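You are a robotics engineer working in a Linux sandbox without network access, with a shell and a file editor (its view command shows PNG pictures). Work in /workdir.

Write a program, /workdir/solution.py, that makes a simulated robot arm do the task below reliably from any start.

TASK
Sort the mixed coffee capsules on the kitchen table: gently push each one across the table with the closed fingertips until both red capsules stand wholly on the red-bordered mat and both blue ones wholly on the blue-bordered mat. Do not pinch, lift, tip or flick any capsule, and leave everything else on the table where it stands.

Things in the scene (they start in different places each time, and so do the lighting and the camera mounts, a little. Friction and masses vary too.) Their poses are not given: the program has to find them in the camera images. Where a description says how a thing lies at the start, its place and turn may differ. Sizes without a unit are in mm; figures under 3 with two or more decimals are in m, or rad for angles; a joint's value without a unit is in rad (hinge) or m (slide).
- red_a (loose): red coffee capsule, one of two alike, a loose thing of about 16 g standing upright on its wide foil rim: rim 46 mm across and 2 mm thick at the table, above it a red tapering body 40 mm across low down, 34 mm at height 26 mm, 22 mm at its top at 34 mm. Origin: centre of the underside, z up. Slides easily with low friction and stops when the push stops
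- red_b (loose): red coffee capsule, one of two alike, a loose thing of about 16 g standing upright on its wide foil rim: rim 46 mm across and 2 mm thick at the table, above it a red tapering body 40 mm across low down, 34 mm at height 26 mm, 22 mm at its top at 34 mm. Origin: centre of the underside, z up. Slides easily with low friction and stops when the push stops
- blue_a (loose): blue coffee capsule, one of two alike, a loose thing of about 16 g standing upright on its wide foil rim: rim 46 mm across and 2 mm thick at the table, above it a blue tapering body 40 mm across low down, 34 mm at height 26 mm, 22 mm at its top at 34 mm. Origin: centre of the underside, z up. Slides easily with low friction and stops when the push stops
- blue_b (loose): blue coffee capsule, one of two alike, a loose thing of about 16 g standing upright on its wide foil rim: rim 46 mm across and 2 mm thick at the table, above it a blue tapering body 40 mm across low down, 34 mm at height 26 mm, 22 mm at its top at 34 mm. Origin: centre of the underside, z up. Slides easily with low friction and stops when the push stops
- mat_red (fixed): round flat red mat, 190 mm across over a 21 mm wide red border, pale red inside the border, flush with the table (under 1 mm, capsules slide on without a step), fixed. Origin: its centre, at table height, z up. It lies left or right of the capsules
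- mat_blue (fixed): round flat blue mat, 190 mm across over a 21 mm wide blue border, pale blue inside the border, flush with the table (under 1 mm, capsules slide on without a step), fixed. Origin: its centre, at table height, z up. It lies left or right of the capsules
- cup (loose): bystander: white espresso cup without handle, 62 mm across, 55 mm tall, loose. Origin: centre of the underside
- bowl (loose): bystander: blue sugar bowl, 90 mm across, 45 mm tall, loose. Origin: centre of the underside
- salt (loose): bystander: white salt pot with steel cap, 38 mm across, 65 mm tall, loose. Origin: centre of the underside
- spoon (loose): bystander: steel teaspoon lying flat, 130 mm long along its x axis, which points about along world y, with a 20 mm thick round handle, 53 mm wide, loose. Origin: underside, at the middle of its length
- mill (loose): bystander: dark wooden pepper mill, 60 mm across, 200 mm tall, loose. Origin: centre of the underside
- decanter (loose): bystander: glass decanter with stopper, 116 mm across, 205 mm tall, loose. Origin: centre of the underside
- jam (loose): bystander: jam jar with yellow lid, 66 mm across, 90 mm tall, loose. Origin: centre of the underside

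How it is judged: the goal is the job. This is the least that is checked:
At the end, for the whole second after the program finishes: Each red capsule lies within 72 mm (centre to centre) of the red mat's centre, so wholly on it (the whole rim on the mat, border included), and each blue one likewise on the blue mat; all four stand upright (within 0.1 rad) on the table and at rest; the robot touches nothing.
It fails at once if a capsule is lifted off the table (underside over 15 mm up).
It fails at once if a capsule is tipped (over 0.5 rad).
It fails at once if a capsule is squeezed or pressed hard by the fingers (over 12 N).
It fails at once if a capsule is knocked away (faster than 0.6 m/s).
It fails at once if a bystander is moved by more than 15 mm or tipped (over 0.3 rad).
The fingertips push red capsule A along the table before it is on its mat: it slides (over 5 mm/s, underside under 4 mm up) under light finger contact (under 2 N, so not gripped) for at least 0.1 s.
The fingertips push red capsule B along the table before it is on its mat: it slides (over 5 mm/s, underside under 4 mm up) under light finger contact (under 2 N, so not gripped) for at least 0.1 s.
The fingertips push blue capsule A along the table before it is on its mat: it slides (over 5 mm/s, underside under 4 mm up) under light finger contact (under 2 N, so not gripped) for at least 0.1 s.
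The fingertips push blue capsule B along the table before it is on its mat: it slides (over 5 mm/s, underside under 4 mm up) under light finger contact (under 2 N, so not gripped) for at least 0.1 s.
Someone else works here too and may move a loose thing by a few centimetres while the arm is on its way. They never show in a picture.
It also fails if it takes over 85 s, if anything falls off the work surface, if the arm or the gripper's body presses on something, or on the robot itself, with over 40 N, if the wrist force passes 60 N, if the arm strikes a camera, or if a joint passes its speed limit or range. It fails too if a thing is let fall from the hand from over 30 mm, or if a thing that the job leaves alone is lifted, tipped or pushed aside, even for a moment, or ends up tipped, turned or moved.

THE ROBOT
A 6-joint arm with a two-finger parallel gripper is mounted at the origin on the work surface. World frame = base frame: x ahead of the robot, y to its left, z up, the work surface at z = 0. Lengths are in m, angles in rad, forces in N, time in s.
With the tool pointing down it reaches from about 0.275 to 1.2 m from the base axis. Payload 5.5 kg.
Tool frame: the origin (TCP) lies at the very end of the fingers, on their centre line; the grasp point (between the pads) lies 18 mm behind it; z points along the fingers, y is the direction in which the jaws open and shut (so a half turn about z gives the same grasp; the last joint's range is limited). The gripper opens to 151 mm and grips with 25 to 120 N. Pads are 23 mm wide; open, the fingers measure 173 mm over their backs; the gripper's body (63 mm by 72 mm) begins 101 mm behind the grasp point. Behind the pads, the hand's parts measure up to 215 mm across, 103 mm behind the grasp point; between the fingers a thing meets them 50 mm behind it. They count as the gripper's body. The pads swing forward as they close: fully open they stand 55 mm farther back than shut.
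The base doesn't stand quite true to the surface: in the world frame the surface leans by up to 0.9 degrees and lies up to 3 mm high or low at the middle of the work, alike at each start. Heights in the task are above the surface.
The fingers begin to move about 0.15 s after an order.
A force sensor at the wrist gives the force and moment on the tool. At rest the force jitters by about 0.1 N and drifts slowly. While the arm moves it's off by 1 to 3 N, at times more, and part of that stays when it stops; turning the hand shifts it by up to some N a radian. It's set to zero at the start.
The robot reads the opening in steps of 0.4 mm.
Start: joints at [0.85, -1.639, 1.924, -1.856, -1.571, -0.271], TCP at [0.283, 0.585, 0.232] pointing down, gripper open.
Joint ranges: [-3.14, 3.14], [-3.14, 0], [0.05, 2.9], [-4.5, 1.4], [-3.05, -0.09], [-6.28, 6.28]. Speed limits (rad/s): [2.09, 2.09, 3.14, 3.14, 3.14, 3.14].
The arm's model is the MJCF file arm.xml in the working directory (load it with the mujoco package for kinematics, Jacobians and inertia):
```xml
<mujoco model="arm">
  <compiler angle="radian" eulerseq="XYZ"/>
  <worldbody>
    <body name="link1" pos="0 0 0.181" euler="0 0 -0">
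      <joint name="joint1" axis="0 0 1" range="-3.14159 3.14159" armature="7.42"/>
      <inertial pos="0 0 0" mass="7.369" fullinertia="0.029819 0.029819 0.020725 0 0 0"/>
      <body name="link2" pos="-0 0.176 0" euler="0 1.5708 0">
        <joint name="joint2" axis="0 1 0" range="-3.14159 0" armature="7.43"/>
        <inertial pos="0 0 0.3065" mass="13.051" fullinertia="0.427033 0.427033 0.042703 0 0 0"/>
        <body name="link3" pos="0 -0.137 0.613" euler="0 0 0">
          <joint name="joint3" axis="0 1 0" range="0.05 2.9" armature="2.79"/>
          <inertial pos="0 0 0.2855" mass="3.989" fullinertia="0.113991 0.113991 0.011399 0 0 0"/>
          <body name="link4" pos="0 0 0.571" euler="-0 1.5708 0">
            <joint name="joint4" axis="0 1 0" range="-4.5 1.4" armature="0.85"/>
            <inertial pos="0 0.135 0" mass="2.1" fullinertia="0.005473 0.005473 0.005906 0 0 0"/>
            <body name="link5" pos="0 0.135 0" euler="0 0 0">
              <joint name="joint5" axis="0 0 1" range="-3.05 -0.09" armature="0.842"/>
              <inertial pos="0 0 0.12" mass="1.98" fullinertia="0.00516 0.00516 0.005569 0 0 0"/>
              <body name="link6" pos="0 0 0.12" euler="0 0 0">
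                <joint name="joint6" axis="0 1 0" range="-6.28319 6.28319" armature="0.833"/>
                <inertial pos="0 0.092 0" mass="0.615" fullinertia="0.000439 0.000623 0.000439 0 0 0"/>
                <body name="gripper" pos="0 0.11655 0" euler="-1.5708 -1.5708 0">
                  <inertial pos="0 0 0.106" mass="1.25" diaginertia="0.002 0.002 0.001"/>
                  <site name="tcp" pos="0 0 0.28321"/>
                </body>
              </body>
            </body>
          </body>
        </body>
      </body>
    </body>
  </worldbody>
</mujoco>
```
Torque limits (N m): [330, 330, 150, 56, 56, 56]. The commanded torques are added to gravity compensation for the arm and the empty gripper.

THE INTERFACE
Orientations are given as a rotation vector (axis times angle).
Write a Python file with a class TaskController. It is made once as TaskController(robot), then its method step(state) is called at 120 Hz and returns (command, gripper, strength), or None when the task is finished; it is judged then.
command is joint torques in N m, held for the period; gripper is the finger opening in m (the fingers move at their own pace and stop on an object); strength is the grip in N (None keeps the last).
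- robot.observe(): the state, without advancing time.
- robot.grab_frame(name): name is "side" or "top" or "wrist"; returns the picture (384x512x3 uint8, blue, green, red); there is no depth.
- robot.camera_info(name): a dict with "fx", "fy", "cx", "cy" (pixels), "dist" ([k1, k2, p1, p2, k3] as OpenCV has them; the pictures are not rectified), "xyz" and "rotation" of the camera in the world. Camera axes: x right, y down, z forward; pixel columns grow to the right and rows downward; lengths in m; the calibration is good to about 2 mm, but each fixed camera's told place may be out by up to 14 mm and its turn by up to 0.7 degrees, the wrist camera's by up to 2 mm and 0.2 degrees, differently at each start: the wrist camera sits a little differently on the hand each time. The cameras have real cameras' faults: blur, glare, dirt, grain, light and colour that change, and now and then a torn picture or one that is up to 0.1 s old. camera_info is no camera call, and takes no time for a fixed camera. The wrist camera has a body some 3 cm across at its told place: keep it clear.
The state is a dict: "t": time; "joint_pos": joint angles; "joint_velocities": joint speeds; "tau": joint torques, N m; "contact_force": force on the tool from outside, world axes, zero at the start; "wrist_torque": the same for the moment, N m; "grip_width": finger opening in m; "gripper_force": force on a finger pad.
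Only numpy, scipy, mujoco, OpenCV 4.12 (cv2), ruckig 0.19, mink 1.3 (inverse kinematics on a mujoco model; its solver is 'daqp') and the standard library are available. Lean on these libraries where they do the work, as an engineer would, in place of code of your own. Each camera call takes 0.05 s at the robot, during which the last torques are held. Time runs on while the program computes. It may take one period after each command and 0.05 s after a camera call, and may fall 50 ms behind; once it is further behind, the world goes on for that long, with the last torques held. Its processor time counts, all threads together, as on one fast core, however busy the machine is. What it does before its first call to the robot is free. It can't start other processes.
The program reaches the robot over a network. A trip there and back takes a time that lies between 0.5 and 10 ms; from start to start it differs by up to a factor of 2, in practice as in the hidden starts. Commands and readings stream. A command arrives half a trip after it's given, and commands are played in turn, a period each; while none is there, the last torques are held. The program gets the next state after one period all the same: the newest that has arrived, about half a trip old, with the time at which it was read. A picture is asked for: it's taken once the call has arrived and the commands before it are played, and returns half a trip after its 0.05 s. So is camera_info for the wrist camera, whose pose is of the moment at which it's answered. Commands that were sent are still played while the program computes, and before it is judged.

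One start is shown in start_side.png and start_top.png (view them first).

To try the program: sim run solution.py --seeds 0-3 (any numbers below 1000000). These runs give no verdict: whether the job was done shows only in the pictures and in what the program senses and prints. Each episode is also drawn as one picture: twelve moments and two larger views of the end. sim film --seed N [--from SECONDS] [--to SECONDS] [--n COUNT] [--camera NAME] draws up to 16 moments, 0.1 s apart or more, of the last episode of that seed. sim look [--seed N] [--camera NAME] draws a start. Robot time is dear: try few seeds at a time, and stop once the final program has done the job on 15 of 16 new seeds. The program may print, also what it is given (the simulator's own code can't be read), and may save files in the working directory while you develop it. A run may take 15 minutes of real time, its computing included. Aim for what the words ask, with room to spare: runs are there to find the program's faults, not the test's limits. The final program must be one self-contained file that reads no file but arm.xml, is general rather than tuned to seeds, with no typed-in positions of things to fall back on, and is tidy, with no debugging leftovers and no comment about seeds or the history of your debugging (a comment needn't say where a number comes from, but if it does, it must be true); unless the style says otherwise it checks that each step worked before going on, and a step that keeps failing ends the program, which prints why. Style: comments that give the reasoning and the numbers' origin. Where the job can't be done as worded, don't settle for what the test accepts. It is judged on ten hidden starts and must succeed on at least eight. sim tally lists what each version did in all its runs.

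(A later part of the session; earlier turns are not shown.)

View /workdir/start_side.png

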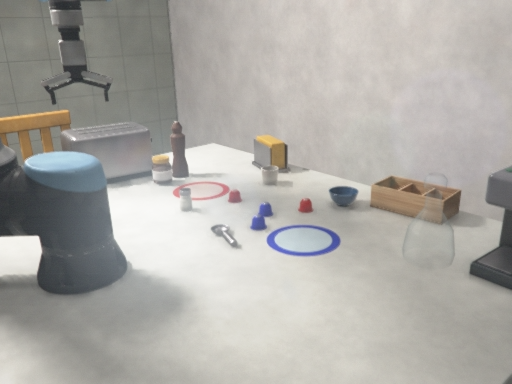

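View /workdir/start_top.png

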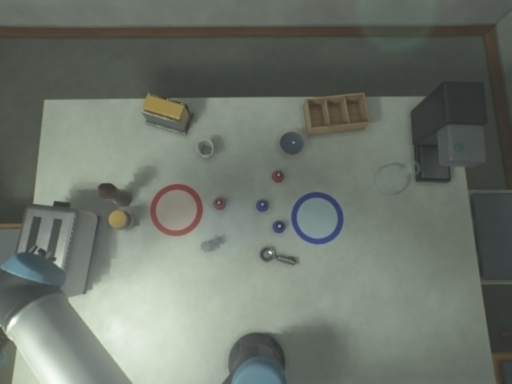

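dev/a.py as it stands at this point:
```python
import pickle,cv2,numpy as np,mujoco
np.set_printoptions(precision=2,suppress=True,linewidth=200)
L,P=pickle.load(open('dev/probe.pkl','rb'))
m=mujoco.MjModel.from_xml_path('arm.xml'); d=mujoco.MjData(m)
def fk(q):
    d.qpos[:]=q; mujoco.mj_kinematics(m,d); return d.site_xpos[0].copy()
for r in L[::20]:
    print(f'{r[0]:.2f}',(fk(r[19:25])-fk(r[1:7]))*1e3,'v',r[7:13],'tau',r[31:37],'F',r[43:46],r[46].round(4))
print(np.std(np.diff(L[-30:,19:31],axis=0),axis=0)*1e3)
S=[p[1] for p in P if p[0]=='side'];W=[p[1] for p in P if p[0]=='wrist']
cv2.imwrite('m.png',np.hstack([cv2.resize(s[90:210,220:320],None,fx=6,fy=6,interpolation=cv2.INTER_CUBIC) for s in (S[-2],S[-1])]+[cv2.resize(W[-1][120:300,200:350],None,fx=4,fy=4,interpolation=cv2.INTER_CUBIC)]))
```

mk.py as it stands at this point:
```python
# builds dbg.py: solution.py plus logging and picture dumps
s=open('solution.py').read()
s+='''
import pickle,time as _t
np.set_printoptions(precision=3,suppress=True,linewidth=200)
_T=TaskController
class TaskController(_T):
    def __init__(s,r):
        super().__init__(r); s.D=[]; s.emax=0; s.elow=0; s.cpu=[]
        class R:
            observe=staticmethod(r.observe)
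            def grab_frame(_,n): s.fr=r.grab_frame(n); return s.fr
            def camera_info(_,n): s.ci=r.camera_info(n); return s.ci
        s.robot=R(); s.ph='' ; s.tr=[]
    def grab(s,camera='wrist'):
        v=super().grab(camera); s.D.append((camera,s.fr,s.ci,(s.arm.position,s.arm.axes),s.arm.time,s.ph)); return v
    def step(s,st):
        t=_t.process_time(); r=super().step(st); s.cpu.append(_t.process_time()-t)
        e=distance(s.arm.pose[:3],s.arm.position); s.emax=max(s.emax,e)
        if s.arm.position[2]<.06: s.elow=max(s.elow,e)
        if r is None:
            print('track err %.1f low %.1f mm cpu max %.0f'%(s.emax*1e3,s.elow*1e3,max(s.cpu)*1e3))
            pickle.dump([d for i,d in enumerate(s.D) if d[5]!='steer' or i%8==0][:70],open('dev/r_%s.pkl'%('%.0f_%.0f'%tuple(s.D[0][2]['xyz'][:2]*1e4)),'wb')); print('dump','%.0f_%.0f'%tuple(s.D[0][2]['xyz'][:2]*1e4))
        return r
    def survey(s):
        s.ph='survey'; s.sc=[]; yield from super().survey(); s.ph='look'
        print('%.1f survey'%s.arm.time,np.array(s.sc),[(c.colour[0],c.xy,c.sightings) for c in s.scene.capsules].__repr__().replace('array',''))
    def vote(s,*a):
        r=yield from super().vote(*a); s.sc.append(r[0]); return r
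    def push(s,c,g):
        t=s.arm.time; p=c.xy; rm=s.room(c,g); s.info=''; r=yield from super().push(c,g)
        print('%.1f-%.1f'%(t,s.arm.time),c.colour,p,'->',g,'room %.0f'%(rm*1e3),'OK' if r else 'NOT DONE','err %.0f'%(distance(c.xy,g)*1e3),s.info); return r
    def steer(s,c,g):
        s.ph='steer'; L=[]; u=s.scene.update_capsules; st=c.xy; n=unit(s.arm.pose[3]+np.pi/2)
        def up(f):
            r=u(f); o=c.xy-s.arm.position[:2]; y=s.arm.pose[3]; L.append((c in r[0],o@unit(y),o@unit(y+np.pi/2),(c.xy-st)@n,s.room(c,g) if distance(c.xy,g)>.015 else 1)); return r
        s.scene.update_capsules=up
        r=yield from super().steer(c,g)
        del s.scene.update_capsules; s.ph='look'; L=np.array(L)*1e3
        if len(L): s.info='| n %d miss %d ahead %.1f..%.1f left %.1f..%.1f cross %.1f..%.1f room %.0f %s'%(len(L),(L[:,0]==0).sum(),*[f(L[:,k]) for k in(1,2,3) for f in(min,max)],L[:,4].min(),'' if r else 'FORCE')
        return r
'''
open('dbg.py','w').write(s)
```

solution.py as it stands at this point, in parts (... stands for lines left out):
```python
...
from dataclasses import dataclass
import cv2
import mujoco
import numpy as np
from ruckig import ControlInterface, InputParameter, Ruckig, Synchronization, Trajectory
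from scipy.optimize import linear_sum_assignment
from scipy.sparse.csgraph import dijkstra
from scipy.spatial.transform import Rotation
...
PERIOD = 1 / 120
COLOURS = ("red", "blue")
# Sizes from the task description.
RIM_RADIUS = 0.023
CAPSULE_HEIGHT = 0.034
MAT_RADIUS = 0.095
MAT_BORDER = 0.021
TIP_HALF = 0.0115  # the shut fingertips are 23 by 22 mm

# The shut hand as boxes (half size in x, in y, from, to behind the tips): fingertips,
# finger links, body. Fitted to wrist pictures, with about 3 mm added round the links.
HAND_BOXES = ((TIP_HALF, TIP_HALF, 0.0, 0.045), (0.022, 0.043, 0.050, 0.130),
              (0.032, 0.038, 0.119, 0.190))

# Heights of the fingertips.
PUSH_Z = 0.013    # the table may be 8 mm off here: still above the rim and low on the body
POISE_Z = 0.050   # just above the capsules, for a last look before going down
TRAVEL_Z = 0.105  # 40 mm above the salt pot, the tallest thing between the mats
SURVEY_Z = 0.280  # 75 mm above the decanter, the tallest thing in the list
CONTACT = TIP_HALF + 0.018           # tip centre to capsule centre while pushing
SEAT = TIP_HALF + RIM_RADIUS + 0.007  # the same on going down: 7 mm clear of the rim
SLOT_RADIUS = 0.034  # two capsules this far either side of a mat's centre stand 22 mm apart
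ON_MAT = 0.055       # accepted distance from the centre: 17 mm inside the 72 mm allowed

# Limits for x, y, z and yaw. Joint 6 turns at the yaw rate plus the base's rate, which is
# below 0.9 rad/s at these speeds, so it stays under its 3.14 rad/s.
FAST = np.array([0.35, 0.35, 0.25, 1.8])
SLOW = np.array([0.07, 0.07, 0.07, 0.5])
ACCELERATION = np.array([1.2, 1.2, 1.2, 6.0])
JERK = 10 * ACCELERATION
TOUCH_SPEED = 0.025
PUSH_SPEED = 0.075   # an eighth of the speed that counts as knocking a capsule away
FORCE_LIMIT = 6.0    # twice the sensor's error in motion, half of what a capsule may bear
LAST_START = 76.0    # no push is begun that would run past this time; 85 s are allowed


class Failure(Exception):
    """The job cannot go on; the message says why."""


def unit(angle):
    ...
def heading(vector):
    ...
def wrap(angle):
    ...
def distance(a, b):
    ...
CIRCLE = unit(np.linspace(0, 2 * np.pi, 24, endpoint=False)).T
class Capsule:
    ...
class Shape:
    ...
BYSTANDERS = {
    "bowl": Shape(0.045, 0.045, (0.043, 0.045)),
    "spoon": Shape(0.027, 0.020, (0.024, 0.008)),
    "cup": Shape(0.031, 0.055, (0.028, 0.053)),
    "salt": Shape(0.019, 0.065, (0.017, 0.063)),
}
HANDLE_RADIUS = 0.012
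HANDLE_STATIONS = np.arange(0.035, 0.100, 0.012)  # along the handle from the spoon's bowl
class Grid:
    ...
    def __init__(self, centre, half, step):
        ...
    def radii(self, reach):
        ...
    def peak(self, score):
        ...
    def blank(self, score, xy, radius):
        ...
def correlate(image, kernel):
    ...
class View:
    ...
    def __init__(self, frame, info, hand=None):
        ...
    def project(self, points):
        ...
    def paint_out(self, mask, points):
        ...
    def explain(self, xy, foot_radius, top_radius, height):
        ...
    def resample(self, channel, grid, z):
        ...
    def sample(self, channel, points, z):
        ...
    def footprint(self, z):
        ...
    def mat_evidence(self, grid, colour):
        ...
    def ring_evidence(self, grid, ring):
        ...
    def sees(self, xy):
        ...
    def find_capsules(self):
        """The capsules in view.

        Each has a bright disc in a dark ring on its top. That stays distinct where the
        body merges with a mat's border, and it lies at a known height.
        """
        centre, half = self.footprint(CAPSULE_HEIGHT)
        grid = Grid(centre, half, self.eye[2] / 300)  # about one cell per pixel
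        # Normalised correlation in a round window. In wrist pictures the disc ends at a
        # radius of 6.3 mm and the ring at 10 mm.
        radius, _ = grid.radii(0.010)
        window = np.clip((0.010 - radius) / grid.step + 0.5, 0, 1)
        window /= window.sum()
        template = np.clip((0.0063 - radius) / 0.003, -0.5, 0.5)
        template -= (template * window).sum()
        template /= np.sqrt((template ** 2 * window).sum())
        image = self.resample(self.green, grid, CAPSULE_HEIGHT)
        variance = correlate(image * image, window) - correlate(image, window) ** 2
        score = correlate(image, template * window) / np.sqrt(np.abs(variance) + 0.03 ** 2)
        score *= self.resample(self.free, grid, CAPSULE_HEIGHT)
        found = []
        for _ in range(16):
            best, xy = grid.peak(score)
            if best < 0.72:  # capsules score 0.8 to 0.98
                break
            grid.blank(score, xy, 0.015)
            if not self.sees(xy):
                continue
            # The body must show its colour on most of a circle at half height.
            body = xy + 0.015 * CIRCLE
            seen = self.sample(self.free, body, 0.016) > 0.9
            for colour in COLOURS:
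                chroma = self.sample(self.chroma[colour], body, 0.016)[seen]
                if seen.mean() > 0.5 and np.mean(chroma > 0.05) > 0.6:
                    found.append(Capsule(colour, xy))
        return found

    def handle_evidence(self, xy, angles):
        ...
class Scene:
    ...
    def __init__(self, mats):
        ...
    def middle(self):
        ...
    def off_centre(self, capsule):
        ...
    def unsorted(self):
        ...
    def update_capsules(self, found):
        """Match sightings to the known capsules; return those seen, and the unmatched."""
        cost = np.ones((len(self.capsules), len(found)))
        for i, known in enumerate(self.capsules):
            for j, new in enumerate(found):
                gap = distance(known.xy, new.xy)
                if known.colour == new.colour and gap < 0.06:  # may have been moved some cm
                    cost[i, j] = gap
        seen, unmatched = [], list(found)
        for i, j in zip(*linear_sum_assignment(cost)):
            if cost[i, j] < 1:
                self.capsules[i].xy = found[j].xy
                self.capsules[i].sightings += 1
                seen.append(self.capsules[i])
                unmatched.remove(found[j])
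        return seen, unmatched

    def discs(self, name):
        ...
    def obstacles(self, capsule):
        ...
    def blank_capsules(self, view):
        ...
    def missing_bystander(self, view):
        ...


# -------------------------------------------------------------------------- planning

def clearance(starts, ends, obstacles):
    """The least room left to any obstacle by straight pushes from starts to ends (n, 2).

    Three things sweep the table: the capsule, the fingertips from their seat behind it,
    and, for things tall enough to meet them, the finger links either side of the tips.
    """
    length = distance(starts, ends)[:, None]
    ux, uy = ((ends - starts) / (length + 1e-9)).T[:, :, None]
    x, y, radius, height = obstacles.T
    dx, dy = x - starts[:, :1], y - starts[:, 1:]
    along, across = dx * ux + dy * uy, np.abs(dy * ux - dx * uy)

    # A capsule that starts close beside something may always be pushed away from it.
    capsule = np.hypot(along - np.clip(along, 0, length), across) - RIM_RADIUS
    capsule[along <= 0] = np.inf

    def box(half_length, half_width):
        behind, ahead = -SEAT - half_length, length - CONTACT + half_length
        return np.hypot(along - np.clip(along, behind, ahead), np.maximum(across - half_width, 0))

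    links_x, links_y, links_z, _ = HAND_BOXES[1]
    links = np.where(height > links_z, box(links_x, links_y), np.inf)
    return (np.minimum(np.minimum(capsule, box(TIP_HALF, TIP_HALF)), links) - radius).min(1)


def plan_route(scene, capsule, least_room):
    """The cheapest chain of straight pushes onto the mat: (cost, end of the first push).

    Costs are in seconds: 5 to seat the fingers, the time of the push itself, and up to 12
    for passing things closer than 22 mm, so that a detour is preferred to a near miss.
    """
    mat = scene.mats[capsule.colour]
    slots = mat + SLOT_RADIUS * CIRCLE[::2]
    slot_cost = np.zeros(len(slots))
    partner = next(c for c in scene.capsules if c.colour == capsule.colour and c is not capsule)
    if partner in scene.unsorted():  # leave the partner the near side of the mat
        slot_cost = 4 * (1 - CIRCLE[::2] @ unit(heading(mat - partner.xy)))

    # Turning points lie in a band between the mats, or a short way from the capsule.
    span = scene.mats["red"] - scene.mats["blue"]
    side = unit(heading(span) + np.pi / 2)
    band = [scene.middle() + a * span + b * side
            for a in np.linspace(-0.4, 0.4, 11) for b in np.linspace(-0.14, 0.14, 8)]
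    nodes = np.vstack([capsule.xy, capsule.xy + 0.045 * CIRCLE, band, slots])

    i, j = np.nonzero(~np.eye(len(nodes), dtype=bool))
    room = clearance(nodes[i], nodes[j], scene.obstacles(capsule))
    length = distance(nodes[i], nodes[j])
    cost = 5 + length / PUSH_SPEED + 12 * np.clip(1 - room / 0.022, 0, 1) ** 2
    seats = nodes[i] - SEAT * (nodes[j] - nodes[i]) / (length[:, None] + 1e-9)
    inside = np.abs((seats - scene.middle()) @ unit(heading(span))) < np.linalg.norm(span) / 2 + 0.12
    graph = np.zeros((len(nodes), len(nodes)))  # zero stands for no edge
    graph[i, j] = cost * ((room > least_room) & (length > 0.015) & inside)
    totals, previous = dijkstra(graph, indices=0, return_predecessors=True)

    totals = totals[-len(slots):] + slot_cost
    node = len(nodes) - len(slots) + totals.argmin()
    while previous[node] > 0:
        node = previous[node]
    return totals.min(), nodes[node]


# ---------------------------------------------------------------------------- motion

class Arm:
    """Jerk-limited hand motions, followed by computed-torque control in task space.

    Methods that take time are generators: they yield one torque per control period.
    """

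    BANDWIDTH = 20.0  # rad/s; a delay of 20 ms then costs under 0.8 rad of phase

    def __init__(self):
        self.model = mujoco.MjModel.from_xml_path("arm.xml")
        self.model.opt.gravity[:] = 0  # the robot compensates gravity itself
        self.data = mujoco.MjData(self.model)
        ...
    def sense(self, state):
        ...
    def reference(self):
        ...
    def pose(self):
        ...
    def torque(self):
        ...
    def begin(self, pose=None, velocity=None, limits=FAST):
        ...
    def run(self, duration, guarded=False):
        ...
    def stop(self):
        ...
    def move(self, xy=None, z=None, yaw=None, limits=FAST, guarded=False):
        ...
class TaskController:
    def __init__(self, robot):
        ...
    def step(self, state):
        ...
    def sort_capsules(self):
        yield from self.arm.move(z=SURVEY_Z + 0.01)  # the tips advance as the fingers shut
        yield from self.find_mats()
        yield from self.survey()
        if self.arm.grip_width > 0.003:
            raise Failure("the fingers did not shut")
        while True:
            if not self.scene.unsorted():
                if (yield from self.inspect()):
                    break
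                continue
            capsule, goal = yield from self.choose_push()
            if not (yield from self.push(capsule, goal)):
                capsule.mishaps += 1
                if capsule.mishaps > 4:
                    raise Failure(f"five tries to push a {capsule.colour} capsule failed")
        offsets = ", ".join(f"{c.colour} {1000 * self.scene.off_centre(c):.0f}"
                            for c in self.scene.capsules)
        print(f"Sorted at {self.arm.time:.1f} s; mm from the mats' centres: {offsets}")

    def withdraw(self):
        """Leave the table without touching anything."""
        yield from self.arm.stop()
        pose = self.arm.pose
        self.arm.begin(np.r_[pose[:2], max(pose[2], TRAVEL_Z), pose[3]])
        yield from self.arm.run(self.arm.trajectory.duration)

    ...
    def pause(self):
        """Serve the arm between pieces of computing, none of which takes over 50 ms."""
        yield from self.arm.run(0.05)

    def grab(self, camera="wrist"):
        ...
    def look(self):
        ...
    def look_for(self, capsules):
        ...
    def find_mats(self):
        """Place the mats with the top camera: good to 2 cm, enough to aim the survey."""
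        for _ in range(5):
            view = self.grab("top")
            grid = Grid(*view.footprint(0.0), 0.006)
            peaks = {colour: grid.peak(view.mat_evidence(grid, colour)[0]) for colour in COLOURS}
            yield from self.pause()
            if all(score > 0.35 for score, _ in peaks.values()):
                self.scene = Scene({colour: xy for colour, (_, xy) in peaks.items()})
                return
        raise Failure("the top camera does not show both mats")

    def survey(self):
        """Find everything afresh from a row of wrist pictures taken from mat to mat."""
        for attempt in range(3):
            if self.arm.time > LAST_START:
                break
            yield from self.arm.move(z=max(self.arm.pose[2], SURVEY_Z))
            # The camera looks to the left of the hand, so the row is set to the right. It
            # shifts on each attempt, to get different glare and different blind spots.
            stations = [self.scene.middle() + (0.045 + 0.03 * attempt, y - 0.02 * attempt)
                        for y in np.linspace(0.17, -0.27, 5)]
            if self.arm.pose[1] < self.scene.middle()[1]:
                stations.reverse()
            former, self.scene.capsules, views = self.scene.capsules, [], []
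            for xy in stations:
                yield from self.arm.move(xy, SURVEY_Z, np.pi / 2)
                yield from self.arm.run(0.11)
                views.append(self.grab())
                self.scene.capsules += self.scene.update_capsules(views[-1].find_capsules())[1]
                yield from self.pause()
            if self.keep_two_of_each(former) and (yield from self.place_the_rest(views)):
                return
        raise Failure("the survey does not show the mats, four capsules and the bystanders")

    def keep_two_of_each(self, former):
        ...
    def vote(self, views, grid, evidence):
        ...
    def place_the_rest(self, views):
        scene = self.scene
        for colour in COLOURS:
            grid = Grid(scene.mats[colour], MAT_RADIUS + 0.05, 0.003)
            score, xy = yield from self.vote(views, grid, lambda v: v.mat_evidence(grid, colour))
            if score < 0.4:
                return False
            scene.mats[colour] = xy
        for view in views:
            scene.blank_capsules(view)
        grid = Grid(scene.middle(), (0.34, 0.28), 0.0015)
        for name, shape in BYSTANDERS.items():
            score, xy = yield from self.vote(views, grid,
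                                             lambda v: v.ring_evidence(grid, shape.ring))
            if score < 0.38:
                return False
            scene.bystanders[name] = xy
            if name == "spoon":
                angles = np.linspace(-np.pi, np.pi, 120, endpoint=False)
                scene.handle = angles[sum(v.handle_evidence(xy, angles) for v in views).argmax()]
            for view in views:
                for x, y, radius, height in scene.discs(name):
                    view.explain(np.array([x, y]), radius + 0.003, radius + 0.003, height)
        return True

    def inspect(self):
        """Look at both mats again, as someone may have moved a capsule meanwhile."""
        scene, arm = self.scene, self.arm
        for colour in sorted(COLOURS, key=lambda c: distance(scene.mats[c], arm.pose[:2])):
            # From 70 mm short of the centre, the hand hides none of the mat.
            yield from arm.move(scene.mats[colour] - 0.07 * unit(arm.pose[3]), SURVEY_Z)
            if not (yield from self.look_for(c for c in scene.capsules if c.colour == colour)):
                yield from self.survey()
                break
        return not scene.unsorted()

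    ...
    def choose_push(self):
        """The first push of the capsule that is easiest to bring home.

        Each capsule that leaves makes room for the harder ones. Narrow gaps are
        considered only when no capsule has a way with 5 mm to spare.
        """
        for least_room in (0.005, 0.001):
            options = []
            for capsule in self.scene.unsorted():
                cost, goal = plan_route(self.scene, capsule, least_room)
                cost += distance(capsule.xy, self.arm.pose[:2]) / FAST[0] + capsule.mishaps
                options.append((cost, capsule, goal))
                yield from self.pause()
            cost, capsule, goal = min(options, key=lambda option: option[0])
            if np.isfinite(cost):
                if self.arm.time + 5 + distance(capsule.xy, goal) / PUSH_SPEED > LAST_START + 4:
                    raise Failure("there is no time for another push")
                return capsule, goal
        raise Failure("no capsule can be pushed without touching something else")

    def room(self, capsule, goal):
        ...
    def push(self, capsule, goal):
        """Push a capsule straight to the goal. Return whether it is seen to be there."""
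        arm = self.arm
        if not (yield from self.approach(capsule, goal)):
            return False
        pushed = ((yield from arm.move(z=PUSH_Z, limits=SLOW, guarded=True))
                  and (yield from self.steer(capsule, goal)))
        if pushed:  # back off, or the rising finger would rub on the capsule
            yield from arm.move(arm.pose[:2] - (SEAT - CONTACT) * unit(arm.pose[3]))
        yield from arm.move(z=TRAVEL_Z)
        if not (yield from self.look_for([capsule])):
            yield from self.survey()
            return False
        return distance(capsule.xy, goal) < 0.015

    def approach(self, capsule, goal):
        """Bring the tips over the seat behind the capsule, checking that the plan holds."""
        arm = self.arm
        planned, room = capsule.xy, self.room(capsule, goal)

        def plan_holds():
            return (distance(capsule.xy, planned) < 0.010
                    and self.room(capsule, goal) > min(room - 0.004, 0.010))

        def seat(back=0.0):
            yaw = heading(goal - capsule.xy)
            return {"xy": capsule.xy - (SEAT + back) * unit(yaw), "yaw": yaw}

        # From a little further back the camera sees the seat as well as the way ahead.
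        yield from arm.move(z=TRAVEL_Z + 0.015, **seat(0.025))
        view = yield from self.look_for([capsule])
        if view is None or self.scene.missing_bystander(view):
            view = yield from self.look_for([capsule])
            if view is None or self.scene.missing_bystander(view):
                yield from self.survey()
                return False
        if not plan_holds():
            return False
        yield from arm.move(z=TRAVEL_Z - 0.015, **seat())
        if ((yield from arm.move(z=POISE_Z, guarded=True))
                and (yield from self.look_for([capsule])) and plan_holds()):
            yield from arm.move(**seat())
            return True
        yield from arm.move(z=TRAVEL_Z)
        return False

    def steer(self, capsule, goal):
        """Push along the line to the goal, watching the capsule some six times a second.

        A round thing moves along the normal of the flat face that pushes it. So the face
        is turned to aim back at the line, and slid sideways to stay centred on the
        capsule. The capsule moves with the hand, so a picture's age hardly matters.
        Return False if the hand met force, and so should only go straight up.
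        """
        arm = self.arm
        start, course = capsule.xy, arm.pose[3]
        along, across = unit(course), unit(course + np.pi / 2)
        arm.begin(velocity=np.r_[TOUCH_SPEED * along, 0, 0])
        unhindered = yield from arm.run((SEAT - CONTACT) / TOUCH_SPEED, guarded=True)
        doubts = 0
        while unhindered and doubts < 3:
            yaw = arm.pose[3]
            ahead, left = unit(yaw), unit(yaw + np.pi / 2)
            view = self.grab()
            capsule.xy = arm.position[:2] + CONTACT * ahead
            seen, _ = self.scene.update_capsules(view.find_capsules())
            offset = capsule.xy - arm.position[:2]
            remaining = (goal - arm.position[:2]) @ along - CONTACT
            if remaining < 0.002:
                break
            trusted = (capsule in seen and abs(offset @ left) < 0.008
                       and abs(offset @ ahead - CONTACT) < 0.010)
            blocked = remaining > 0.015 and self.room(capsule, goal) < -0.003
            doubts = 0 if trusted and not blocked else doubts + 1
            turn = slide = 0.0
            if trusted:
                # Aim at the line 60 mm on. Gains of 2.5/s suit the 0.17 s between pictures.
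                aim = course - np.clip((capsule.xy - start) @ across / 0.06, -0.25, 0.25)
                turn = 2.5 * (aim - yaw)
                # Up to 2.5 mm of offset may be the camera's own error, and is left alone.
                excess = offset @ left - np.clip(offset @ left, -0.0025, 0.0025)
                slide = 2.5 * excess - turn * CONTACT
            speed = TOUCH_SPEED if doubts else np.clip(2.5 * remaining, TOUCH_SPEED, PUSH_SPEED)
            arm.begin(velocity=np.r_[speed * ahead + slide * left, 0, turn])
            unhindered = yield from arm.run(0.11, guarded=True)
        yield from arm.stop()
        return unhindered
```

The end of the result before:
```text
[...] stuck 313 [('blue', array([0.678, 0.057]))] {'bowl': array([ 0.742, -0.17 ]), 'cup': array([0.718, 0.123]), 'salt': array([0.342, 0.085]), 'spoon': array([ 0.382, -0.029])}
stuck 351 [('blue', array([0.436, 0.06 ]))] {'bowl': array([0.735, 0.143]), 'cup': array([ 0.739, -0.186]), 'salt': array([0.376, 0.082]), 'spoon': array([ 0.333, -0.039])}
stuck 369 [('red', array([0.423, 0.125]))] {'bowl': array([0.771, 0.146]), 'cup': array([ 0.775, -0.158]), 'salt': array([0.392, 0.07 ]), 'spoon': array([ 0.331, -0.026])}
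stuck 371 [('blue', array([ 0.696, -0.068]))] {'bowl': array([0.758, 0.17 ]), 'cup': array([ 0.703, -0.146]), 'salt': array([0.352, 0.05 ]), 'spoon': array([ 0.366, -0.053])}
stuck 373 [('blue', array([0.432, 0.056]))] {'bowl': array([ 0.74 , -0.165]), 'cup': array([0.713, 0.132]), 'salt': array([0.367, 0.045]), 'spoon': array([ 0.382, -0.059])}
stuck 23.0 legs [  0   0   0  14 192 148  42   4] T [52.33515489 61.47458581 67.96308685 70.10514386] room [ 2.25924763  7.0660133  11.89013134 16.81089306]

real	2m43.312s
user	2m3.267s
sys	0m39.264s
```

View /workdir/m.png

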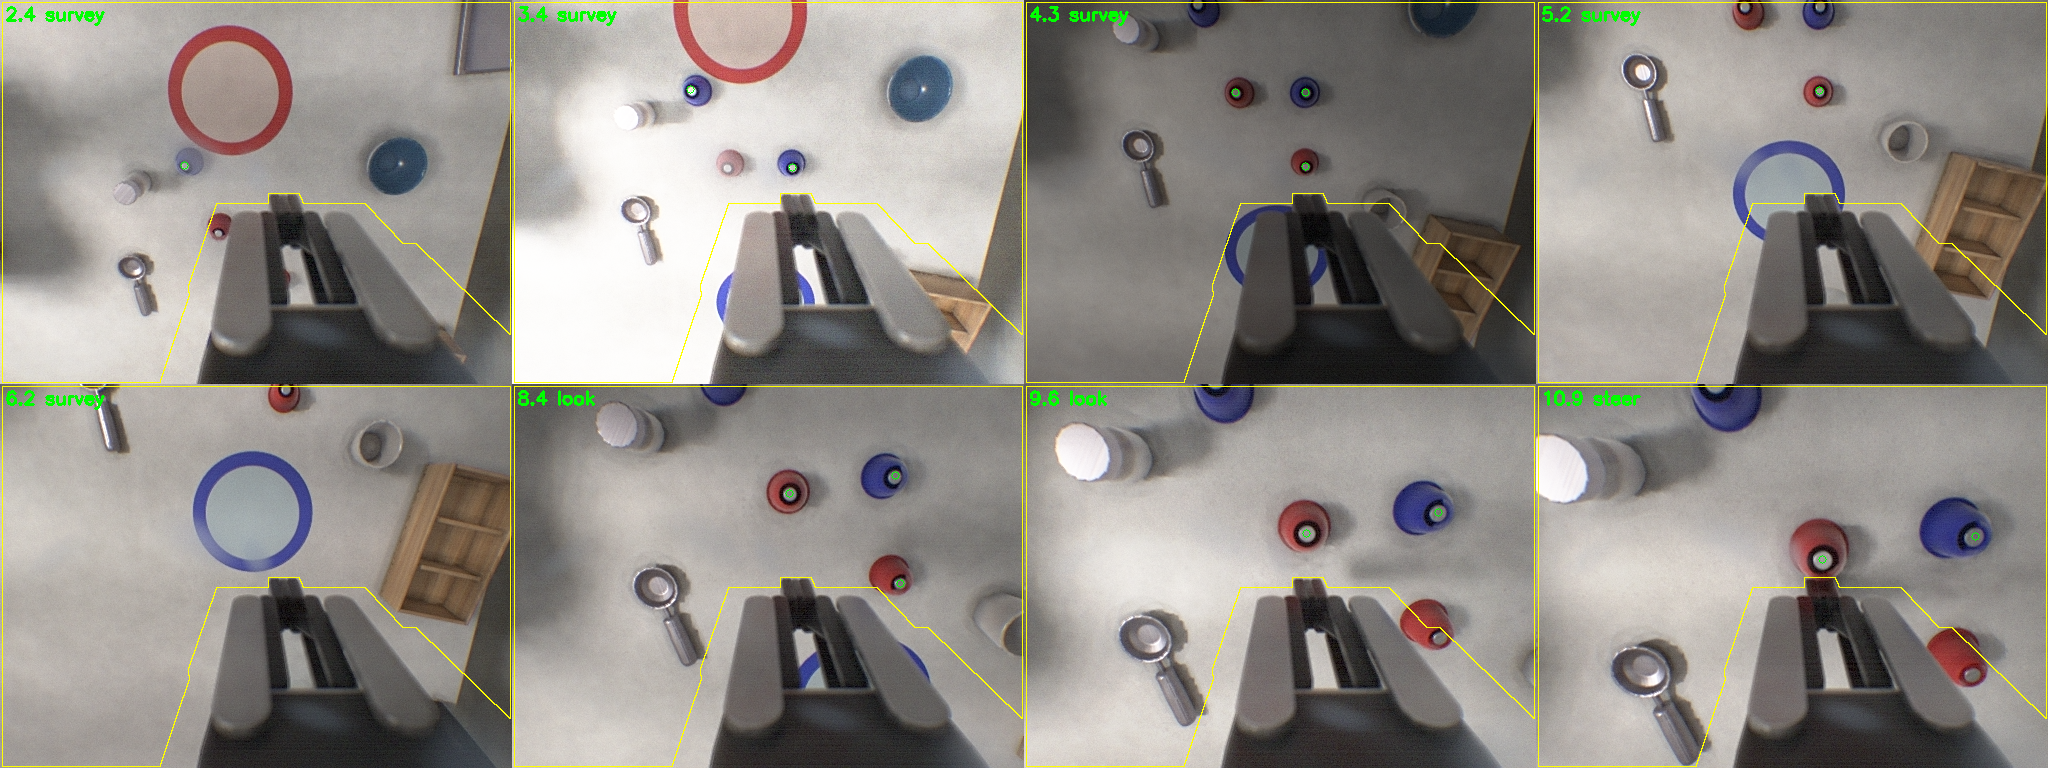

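```bash
cd /workdir; cat > probe2.py <<'E'
E
cat solution.py > probe2.py; cat >> probe2.py <<'E'
import pickle
class TaskController(TaskController):
    def sort_capsules(s):
        a=s.arm; ci=s.robot.camera_info('side'); e=np.array(ci['xyz']); f=Rotation.from_rotvec(ci['rotation']).as_matrix()[:,2]; h=heading(f)
        yield from a.move(z=.45)
        p=e[:2]+.36*unit(h)
        for xy in ((.55,.1),(.4,-.4),p): yield from a.move(xy,e[2]-.05,-1.5 if xy is p else 0)
        D=[]
        for y in (h-np.pi,h-np.pi/2):
            yield from a.move(yaw=y); yield from a.run(.2)
            D.append((s.robot.grab_frame('side'),ci,a.position,a.axes))
        pickle.dump(D,open('dev/hand.pkl','wb'))
E
sim run probe2.py --seeds 3; cat > dev/h.py <<'E'
import sys,pickle,cv2,numpy as np; sys.path[:0]=['.']
import solution as s
O=[]
for k,(fr,ci,p,R) in enumerate(pickle.load(open('dev/hand.pkl','rb'))):
    v=s.View(fr,ci); ax=R[:,1-k]; px=.0002
    H=v.projection@np.r_[np.c_[ax*px,[0,0,-px],p-ax*.08+[0,0,.14]],[[0,0,1]]]
    im=cv2.warpPerspective(fr,H,(800,850),flags=cv2.INTER_CUBIC|cv2.WARP_INVERSE_MAP)
    im=cv2.convertScaleAbs(im,alpha=1.6)
    for i in range(0,850,50): cv2.line(im,(0,i),(800,i),(0,200,0),1); cv2.line(im,(i,0),(i,850),(0,200,0),1)
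    O.append(im)
cv2.imwrite('m.png',np.hstack(O))
E
python dev/h.py
```

View /workdir/m.png

```text
seed 3: ran (10.52 s)
  peaks (forces smoothed over 0.04 s; joint_speed as a share of its limit): {'wrist_N': 2.65, 'joint_speed': 0.57}
seed 3 drawn, picture: /workdir/pics/film_16_3.png
1 run
```

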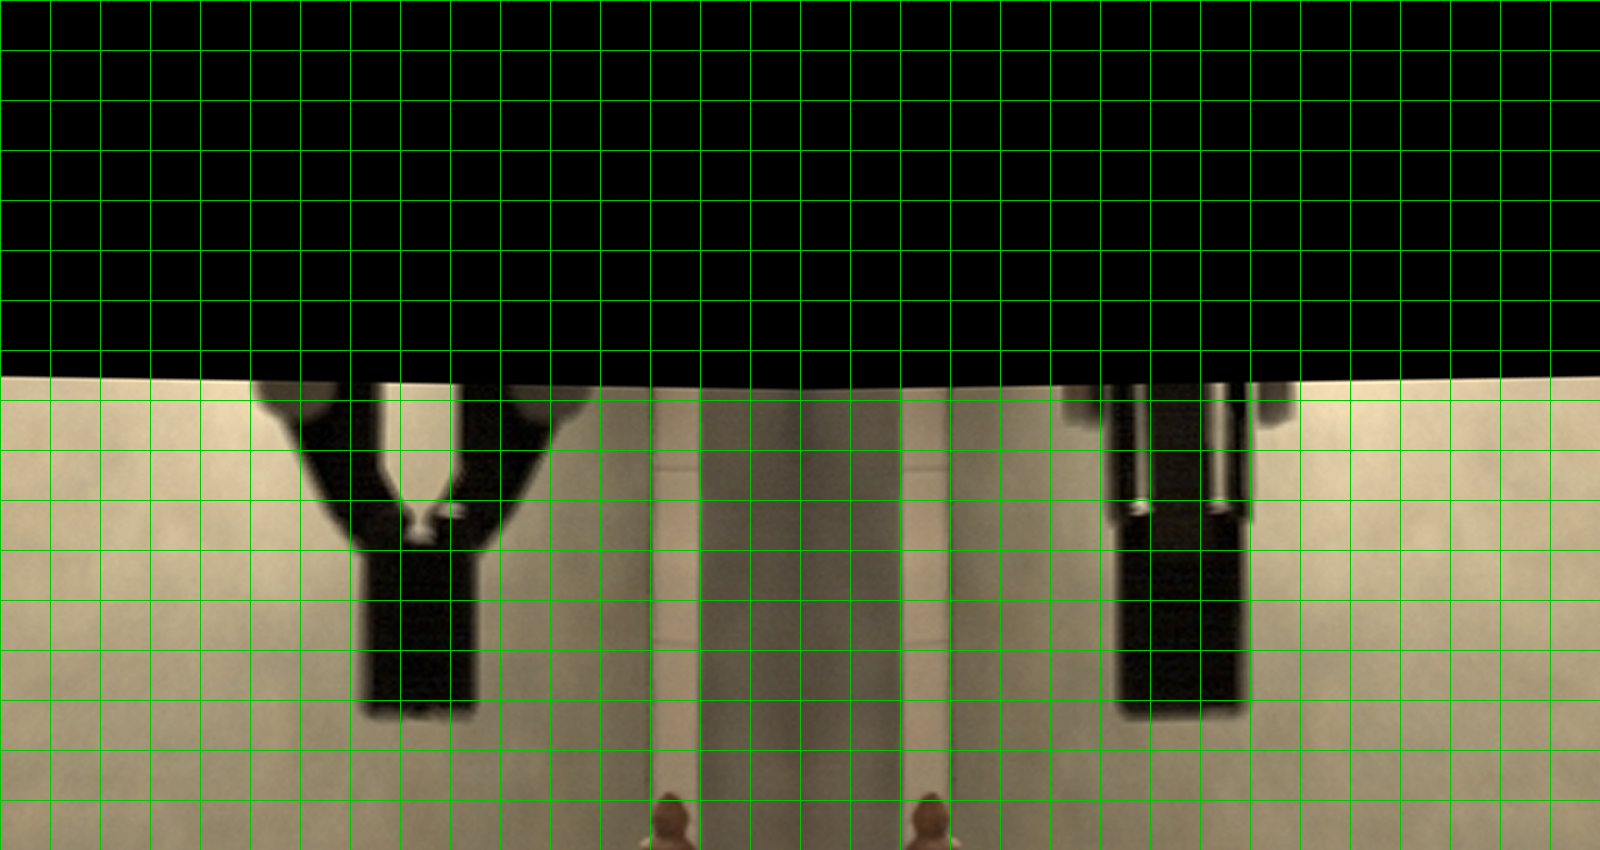

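```bash
cd /workdir; python - <<'E'
s=open('solution.py').read()
def rep(a,b):
    global s
    assert s.count(a)==1,a
    s=s.replace(a,b)
rep("""# The shut hand as boxes (half size in x, in y, from, to behind the tips): fingertips,
# finger links, body. Fitted to wrist pictures, with about 3 mm added round the links.
""","""# Outline of the shut hand, measured in close-ups from the side camera. Rows: height above
# the tips, half size along the tool's x axis, half size along its y axis.
HAND_OUTLINE = np.array([[0.033, 0.042, 0.055, 0.058, 0.066],
                         [0.0125, 0.0145, 0.0145, 0.023, 0.023],
                         [0.0115, 0.019, 0.026, 0.028, 0.034]])

# Boxes that cover the hand in wrist pictures (half size in x, in y, from, to behind the
# tips): fingertips, finger links, body.
""")
a=s.index("    Three things sweep the table"); b=s.index('    """\n    length = distance(starts')
s=s[:a]+"""    Two things sweep the table: the capsule, and the hand from its seat behind it. The
    hand flares upward, so the taller an obstacle, the more of it has to pass.
"""+s[b:]
a=s.index("    def box(half_length"); b=s.index("\n\ndef plan_route")
s=s[:a]+"""    level = height - PUSH_Z + 0.005  # with 5 mm for a table that lies high
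    half_length, half_width = (np.interp(level, HAND_OUTLINE[0], row) for row in HAND_OUTLINE[1:])
    behind, ahead = -SEAT - half_length, length - CONTACT + half_length
    hand = np.hypot(along - np.clip(along, behind, ahead), np.maximum(across - half_width, 0))
    return (np.minimum(capsule, hand) - radius).min(1)
"""+s[b:]
a=s.index("            # The body must show its colour"); b=s.index("        return found")
s=s[:a]+"""            # The body shows its colour on most of a circle at half height, unless glare
            # or dirt on the lens washes it out.
            body = xy + 0.015 * CIRCLE
            body = body[self.sample(self.free, body, 0.016) > 0.9]
            if len(body) >= len(CIRCLE) / 2:
                colours = [colour for colour in COLOURS
                           if np.mean(self.sample(self.chroma[colour], body, 0.016) > 0.05) > 0.6]
                found.append(Capsule(colours[0] if colours else None, xy))
"""+s[b:]
rep("The capsules in view.\n","The capsules in view; the colour is None where it cannot be told.\n")
rep("""        \"\"\"Match sightings to the known capsules; return those seen, and the unmatched.\"\"\"
""","""        \"\"\"Match sightings to the known capsules; return those seen, and any new ones.

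        A capsule may have been moved by some centimetres. A sighting without colour
        could be any glint, though, so it counts only right where a capsule is expected.
        \"\"\"
""")
rep("""                if known.colour == new.colour and gap < 0.06:  # may have been moved some cm
""","""                if gap < {known.colour: 0.06, None: 0.012}.get(new.colour, 0.0):
""")
rep("        return seen, unmatched\n","        return seen, [new for new in unmatched if new.colour]\n")
rep("Serve the arm between pieces of computing, none of which takes over 50 ms.","Serve the arm between pieces of computing, so its torques are never held long.")
open('solution.py','w').write(s)
E
sed -i 's/range(400)/range(300)/' dev/p.py; python dev/p.py
cat > dev/k.py <<'E'
import sys,pickle,cv2,numpy as np,glob; sys.path[:0]=['.']
import solution as s
np.set_printoptions(precision=3,suppress=True)
for f in glob.glob('dev/r_*.pkl'):
    n=0
    for cam,fr,ci,h,t,ph in pickle.load(open(f,'rb'))[1:]:
        v=s.View(fr,ci,h); C=v.find_capsules(); n+=len(C)
        for c in C:
            if not c.colour: print(f,round(t,1),ph,c.xy,[np.median(v.sample(v.chroma[k],c.xy+.015*s.CIRCLE,.016)).round(3) for k in s.COLOURS])
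    print(f,n)
E
python dev/k.py
```

```text
stuck 0.0 legs [  0   0   0   0 170  90  36   4] T [51.37211048 61.78426023 70.90031781 72.86751466] room [ 7.99641041  9.43101683 13.05466583 17.91000121]
dev/r_3459_-172.pkl 14.8 steer [ 0.358 -0.094] [np.float32(-0.004), np.float32(-0.023)]
dev/r_3459_-172.pkl 39.4 look [ 0.355 -0.092] [np.float32(-0.01), np.float32(0.008)]
dev/r_3459_-172.pkl 50.0 look [ 0.349 -0.073] [np.float32(-0.011), np.float32(-0.005)]
dev/r_3459_-172.pkl 60
dev/r_3604_-226.pkl 3.4 survey [ 0.331 -0.054] [np.float32(-0.026), np.float32(0.025)]
dev/r_3604_-226.pkl 4.3 survey [ 0.331 -0.059] [np.float32(-0.02), np.float32(0.02)]
dev/r_3604_-226.pkl 5.3 survey [ 0.33  -0.064] [np.float32(-0.014), np.float32(0.014)]
dev/r_3604_-226.pkl 9.6 look [ 0.336 -0.061] [np.float32(-0.024), np.float32(0.022)]
dev/r_3604_-226.pkl 10.8 look [ 0.339 -0.063] [np.float32(-0.02), np.float32(0.018)]
dev/r_3604_-226.pkl 12.1 steer [ 0.341 -0.066] [np.float32(-0.022), np.float32(0.019)]
dev/r_3604_-226.pkl 19.1 look [ 0.336 -0.056] [np.float32(-0.028), np.float32(0.021)]
dev/r_3604_-226.pkl 28.4 look [ 0.338 -0.063] [np.float32(-0.027), np.float32(0.012)]
dev/r_3604_-226.pkl 47.5 look [ 0.331 -0.07 ] [np.float32(-0.021), np.float32(0.018)]
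dev/r_3604_-226.pkl 65
dev/r_3356_-105.pkl 3.3 survey [ 0.357 -0.066] [np.float32(0.002), np.float32(-0.002)]
dev/r_3356_-105.pkl 4.3 survey [ 0.356 -0.072] [np.float32(-0.014), np.float32(0.014)]
dev/r_3356_-105.pkl 5.2 survey [ 0.356 -0.078] [np.float32(-0.014), np.float32(0.014)]
dev/r_3356_-105.pkl 69
dev/r_3239_-34.pkl 2.4 survey [0.776 0.145] [np.float32(-0.155), np.float32(0.007)]
dev/r_3239_-34.pkl 3.4 survey [0.492 0.028] [np.float32(0.045), np.float32(-0.045)]
dev/r_3239_-34.pkl 9.6 look [ 0.351 -0.047] [np.float32(-0.005), np.float32(0.003)]
dev/r_3239_-34.pkl 10.9 steer [ 0.353 -0.043] [np.float32(-0.005), np.float32(-0.0)]
dev/r_3239_-34.pkl 54.6 look [ 0.346 -0.045] [np.float32(-0.006), np.float32(0.001)]
dev/r_3239_-34.pkl 54.6 look [0.775 0.145] [np.float32(-0.161), np.float32(0.01)]
dev/r_3239_-34.pkl 68
```

```bash
cd /workdir; python - <<'E'
s=open('solution.py').read()
def rep(a,b):
    global s
    assert s.count(a)==1,a
    s=s.replace(a,b)
rep("LAST_START = 76.0    # no push is begun that would run past this time; 85 s are allowed","DEADLINE = 84.0      # 85 s are allowed; one is kept for withdrawing")
rep("""                if self.arm.time + 5 + distance(capsule.xy, goal) / PUSH_SPEED > LAST_START + 4:
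                    raise Failure("there is no time for another push")
""","""                self.need_time(6.5 + distance(capsule.xy, goal) / PUSH_SPEED, "another push")
""")
rep("""            if self.arm.time > LAST_START:
                break
""","""            self.need_time(9.0, "another survey")
""")
rep("""        scene, arm = self.scene, self.arm
        for colour in sorted""","""        scene, arm = self.scene, self.arm
        self.need_time(4.5, "the last look at the mats")
        for colour in sorted""")
rep("""                yield from self.survey()
                break
        return not scene.unsorted()""","""                yield from self.survey()
                break
        return not scene.unsorted()""")
rep("""    def withdraw(self):""","""    def need_time(self, seconds, purpose):
        \"\"\"Refuse to begin what cannot be finished; the durations given are upper estimates.\"\"\"
        if self.arm.time + seconds > DEADLINE:
            raise Failure(f"there is no time for {purpose}")

    def withdraw(self):""")
rep("""    BANDWIDTH = 20.0  # rad/s; a delay of 20 ms then costs under 0.8 rad of phase""",
"""    # In rad/s. The loop crosses over at about twice this, which leaves over 30 degrees of
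    # phase margin at the worst delay (a 10 ms trip and a period or so).
    BANDWIDTH = 15.0""")
rep("""    inside = np.abs((seats - scene.middle()) @ unit(heading(span))) < np.linalg.norm(span) / 2 + 0.12
""","""    reach = np.linalg.norm(span) / 2 + MAT_RADIUS  # nothing is known beyond the mats
    inside = np.abs((seats - scene.middle()) @ unit(heading(span))) < reach
""")
rep("if best < 0.72:  # capsules score 0.8 to 0.98","if best < 0.72:  # most capsules score over 0.9")
rep("if all(score > 0.35 for score, _ in peaks.values()):","if all(score > 0.35 for score, _ in peaks.values()):  # a mat scores about 0.75")
rep("            if score < 0.4:\n","            if score < 0.4:  # a mat scores about 0.7\n")
rep("            if score < 0.38:\n","            if score < 0.38:  # the faintest, the salt pot, scores about 0.55\n")
rep("""is in plain view and empty, if there is one.\"\"\"""","""is in plain view and empty, if there is one.

        Empty means a score no better than a straight edge gets by chance.
        \"\"\"""")
rep("""        view = yield from self.look_for([capsule])
        if view is None or self.scene.missing_bystander(view):
            view = yield from self.look_for([capsule])
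            if view is None or self.scene.missing_bystander(view):
                yield from self.survey()
                return False
""","""        for _ in range(2):
            view = yield from self.look_for([capsule])
            if view and not self.scene.missing_bystander(view):
                break
        else:
            yield from self.survey()
            return False
""")
rep("""        pushed = ((yield from arm.move(z=PUSH_Z, limits=SLOW, guarded=True))
                  and (yield from self.steer(capsule, goal)))
        if pushed:  # back off""","""        unhindered = ((yield from arm.move(z=PUSH_Z, limits=SLOW, guarded=True))
                      and (yield from self.steer(capsule, goal)))
        if unhindered:  # back off""")
rep("""        capsule. The capsule moves with the hand, so a picture's age hardly matters.
        Return False""","""        capsule. The capsule moves with the hand, so a picture's age hardly matters.
        If the capsule is not at the fingertips, or its way has been blocked, the hand
        slows down, and stops if three pictures in a row say so.
        Return False""")
rep("TOUCH_SPEED = 0.025\n","TOUCH_SPEED = 0.025  # for making contact, arriving, and whenever in doubt\n")
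open('solution.py','w').write(s)
s=open('mk.py').read()
s=s.replace("    def vote(s,*a):","""    def sort_capsules(s):
        yield from super().sort_capsules()
        b=s.b0; h=s.h0
        yield from s.survey()
        print('bystander shift mm',{n:round(1e3*float(distance(b[n],s.scene.bystanders[n])),1) for n in b},'handle',round(float(s.scene.handle-h),2))
    def vote(s,*a):""")
s=s.replace("s.ph='look'\n        print('%.1f survey'","s.ph='look'\n        if not hasattr(s,'b0'): s.b0=dict(s.scene.bystanders); s.h0=s.scene.handle\n        print('%.1f survey'")
s=s.replace("r=yield from super().vote(*a); s.sc.append(r[0]); return r","""g=a[1]; pk=Grid.peak
        def peak(sc):
            r=pk(g,sc); sc=sc.copy(); g.blank(sc,r[1],.02); s.sc.append((r[0],sc.max())); return r
        g.peak=peak
        return (yield from super().vote(*a))""").replace("np.array(s.sc),","np.array(s.sc).round(2).tolist(),")
open('mk.py','w').write(s)
E
rm dev/r_*; python mk.py; sim run dbg.py --seeds 20-23
```

```text
seed 20: ran (61.6 s, 0.1 s of it while the program computed)
  peaks (forces smoothed over 0.04 s; joint_speed as a share of its limit): {'wrist_N': 2.94, 'joint_speed': 0.74}; upsets: ['red_a was moved 26 mm at 7.7 s']
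  printed:
    7.1 survey [[0.69, 0.14], [0.71, 0.14], [0.72, 0.42], [0.71, 0.56], [0.69, 0.39], [0.53, 0.39]] [('r', ([ 0.518, -0.022]), 3), ('r', ([ 0.538, -0.111]), 3), ('b', ([0.563, 0.052]), 2), ('b', ([0.697, 0.06 ]), 2)]
    7.3-16.0 blue [0.563 0.052] -> [0.465 0.27 ] room 37 OK err 2 | n 22 miss 0 ahead 28.8..30.8 left 0.1..1.2 cross -0.2..1.3 room 36 
    16.1-24.8 blue [0.696 0.064] -> [0.524 0.236] room 18 OK err 1 | n 22 miss 0 ahead 28.9..30.5 left 0.1..1.0 cross -0.2..1.0 room 19 
    24.9-30.9 red [ 0.519 -0.094] -> [ 0.48  -0.116] room 28 OK err 1 | n 6 miss 0 ahead 30.2..30.8 left -0.0..1.2 cross 0.1..1.2 room 27 
    31.0-41.2 red [ 0.481 -0.117] -> [ 0.505 -0.321] room 30 OK err 1 | n 19 miss 0 ahead 30.7..31.0 left -0.1..0.8 cross -0.1..0.7 room 31 
    41.3-50.0 red [ 0.52  -0.021] -> [ 0.505 -0.253] room 23 OK err 0 | n 21 miss 0 ahead 30.5..30.8 left -0.1..0.9 cross -0.2..0.9 room 23 
    Sorted at 53.4 s; mm from the mats' centres: red 35, red 33, blue 36, blue 35
    60.3 survey [[0.7, 0.13], [0.72, 0.13], [0.7, 0.43], [0.74, 0.56], [0.7, 0.38], [0.53, 0.38]] [('r', ([ 0.503, -0.255]), 2), ('r', ([ 0.503, -0.323]), 1), ('b', ([0.524, 0.235]), 1), ('b', ([0.463, 0.271]), 1)]
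    bystander shift mm {'bowl': 0.2, 'spoon': 0.2, 'cup': 0.1, 'salt': 0.7} handle 0.0
    track err 0.5 low 0.5 mm cpu max 82
    dump 3310_62
seed 21: ran (68.86 s, 0.1 s of it while the program computed)
  peaks (forces smoothed over 0.04 s; joint_speed as a share of its limit): {'wrist_N': 2.95, 'joint_speed': 0.61}
  printed:
    6.9 survey [[0.71, 0.13], [0.75, 0.15], [0.74, 0.49], [0.75, 0.5], [0.69, 0.37], [0.63, 0.37]] [('r', ([0.472, 0.068]), 3), ('r', ([0.577, 0.   ]), 2), ('b', ([0.66 , 0.098]), 2), ('b', ([0.566, 0.11 ]), 2)]
    7.1-15.7 red [0.472 0.068] -> [0.534 0.298] room 34 OK err 4 | n 22 miss 0 ahead 29.8..30.8 left 0.0..0.4 cross -0.3..0.4 room 34 
    15.9-23.2 red [0.576 0.005] -> [0.47  0.099] room 29 OK err 1 | n 14 miss 0 ahead 29.8..30.9 left 0.1..0.8 cross -0.1..0.8 room 27 
    23.4-30.6 red [0.469 0.099] -> [0.517 0.234] room 24 OK err 1 | n 14 miss 0 ahead 30.3..30.6 left 0.3..0.6 cross -0.3..0.5 room 24 
    30.7-41.9 blue [0.566 0.114] -> [ 0.506 -0.255] room 48 OK err 1 | n 32 miss 0 ahead 29.8..31.2 left 0.1..1.1 cross -0.1..0.6 room 59 
    42.0-48.8 blue [0.659 0.093] -> [0.668 0.016] room 22 OK err 1 | n 9 miss 0 ahead 30.9..31.0 left 0.1..0.8 cross 0.2..0.7 room 19 
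    48.8-57.1 blue [0.668 0.015] -> [ 0.54  -0.197] room 23 OK err 1 | n 22 miss 0 ahead 30.5..31.2 left 0.1..0.8 cross -0.1..0.8 room 23 
    Sorted at 60.4 s; mm from the mats' centres: red 38, red 32, blue 34, blue 35
    67.6 survey [[0.71, 0.11], [0.75, 0.14], [0.74, 0.51], [0.77, 0.48], [0.7, 0.47], [0.62, 0.4]] [('r', ([0.518, 0.235]), 2), ('r', ([0.535, 0.301]), 1), ('b', ([ 0.539, -0.196]), 2), ('b', ([ 0.505, -0.256]), 1)]
    bystander shift mm {'bowl': 0.5, 'spoon': 1.0, 'cup': 0.1, 'salt': 0.4} handle 0.0
    track err 0.7 low 0.7 mm cpu max 72
    dump 3577_34
seed 22: ran (53.68 s, 0.1 s of it while the program computed)
  peaks (forces smoothed over 0.04 s; joint_speed as a share of its limit): {'wrist_N': 3.11, 'joint_speed': 0.74}
  printed:
    6.9 survey [[0.72, 0.12], [0.75, 0.12], [0.58, 0.34], [0.7, 0.48], [0.73, 0.42], [0.61, 0.44]] [('r', ([ 0.623, -0.023]), 2), ('r', ([ 0.687, -0.153]), 2), ('b', ([0.508, 0.033]), 2), ('b', ([ 0.602, -0.14 ]), 2)]
    7.1-15.6 blue [0.508 0.033] -> [0.485 0.266] room 69 OK err 1 | n 21 miss 0 ahead 28.9..30.7 left 0.3..0.9 cross -0.3..0.9 room 68 
    15.7-24.4 red [ 0.687 -0.153] -> [ 0.509 -0.26 ] room 9 OK err 3 | n 20 miss 0 ahead 29.6..30.8 left 0.2..1.1 cross -0.2..1.1 room 9 
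    24.5-33.1 red [ 0.621 -0.026] -> [ 0.48  -0.209] room 9 OK err 2 | n 22 miss 0 ahead 29.6..30.7 left -0.2..0.7 cross -0.3..0.6 room 8 
    33.2-43.9 blue [ 0.601 -0.141] -> [0.519 0.207] room 21 OK err 1 | n 31 miss 0 ahead 29.0..30.7 left 0.1..0.6 cross -0.2..0.7 room 21 
    Sorted at 47.1 s; mm from the mats' centres: red 35, red 36, blue 33, blue 33
    52.3 survey [[0.72, 0.13], [0.76, 0.12], [0.57, 0.36], [0.72, 0.48], [0.74, 0.41], [0.58, 0.4]] [('r', ([ 0.478, -0.211]), 2), ('r', ([ 0.506, -0.261]), 1), ('b', ([0.519, 0.208]), 2), ('b', ([0.485, 0.265]), 1)]
    bystander shift mm {'bowl': 0.3, 'spoon': 0.4, 'cup': 0.4, 'salt': 0.3} handle 0.0
    track err 0.5 low 0.4 mm cpu max 73
    dump 3215_-225
seed 23: ran (70.54 s, 0.11 s of it while the program computed)
  peaks (forces smoothed over 0.04 s; joint_speed as a share of its limit): {'wrist_N': 2.74, 'joint_speed': 0.64}; upsets: ['red_a was moved 27 mm at 8.6 s']
  printed:
    7.0 survey [[0.71, 0.2], [0.76, 0.14], [0.71, 0.45], [0.66, 0.51], [0.73, 0.47], [0.58, 0.36]] [('r', ([0.52 , 0.129]), 3), ('r', ([ 0.562, -0.127]), 2), ('b', ([ 0.626, -0.102]), 3), ('b', ([0.534, 0.049]), 2)]
    7.2-14.2 blue [ 0.626 -0.102] -> [ 0.638 -0.145] room 23 OK err 2 | n 7 miss 0 ahead 28.9..30.7 left 0.0..0.6 cross 0.1..0.6 room 22 
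    14.4-21.8 blue [ 0.638 -0.147] -> [ 0.524 -0.271] room 26 OK err 1 | n 16 miss 0 ahead 29.3..30.8 left 0.1..1.0 cross -0.0..0.8 room 26 
    22.0-24.3 red [0.52  0.129] -> [0.552 0.161] room 30 NOT DONE err 19 
    24.5-31.7 red [0.54  0.146] -> [0.527 0.298] room 18 OK err 1 | n 15 miss 0 ahead 28.5..30.6 left -0.1..0.0 cross -0.1..0.1 room 19 
    31.8-40.3 blue [0.533 0.05 ] -> [ 0.465 -0.106] room 49 OK err 3 | n 17 miss 0 ahead 28.8..30.6 left 0.1..0.4 cross -0.1..0.3 room 49 
    40.4-49.6 blue [ 0.463 -0.108] -> [ 0.524 -0.203] room 21 OK err 2 | n 12 miss 0 ahead 28.9..30.8 left 0.0..0.5 cross 0.0..0.6 room 21 
    49.6-60.7 red [ 0.561 -0.124] -> [0.51  0.235] room 18 OK err 1 | n 32 miss 0 ahead 28.2..30.6 left 0.1..0.5 cross -0.2..0.5 room 19 
    Sorted at 64.0 s; mm from the mats' centres: red 34, red 33, blue 36, blue 29
    69.2 survey [[0.73, 0.12], [0.76, 0.13], [0.72, 0.45], [0.65, 0.48], [0.72, 0.45], [0.6, 0.35]] [('r', ([0.51 , 0.236]), 2), ('r', ([0.527, 0.299]), 1), ('b', ([ 0.525, -0.207]), 2), ('b', ([ 0.523, -0.272]), 1)]
    bystander shift mm {'bowl': 0.3, 'spoon': 0.2, 'cup': 0.2, 'salt': 0.2} handle 0.0
    track err 0.6 low 0.6 mm cpu max 79
    dump 3375_-316
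seed 20 drawn, picture: /workdir/pics/film_20_20.png
seed 21 drawn, picture: /workdir/pics/film_20_21.png
seed 22 drawn, picture: /workdir/pics/film_20_22.png
seed 23 drawn, picture: /workdir/pics/film_20_23.png
4 run
```

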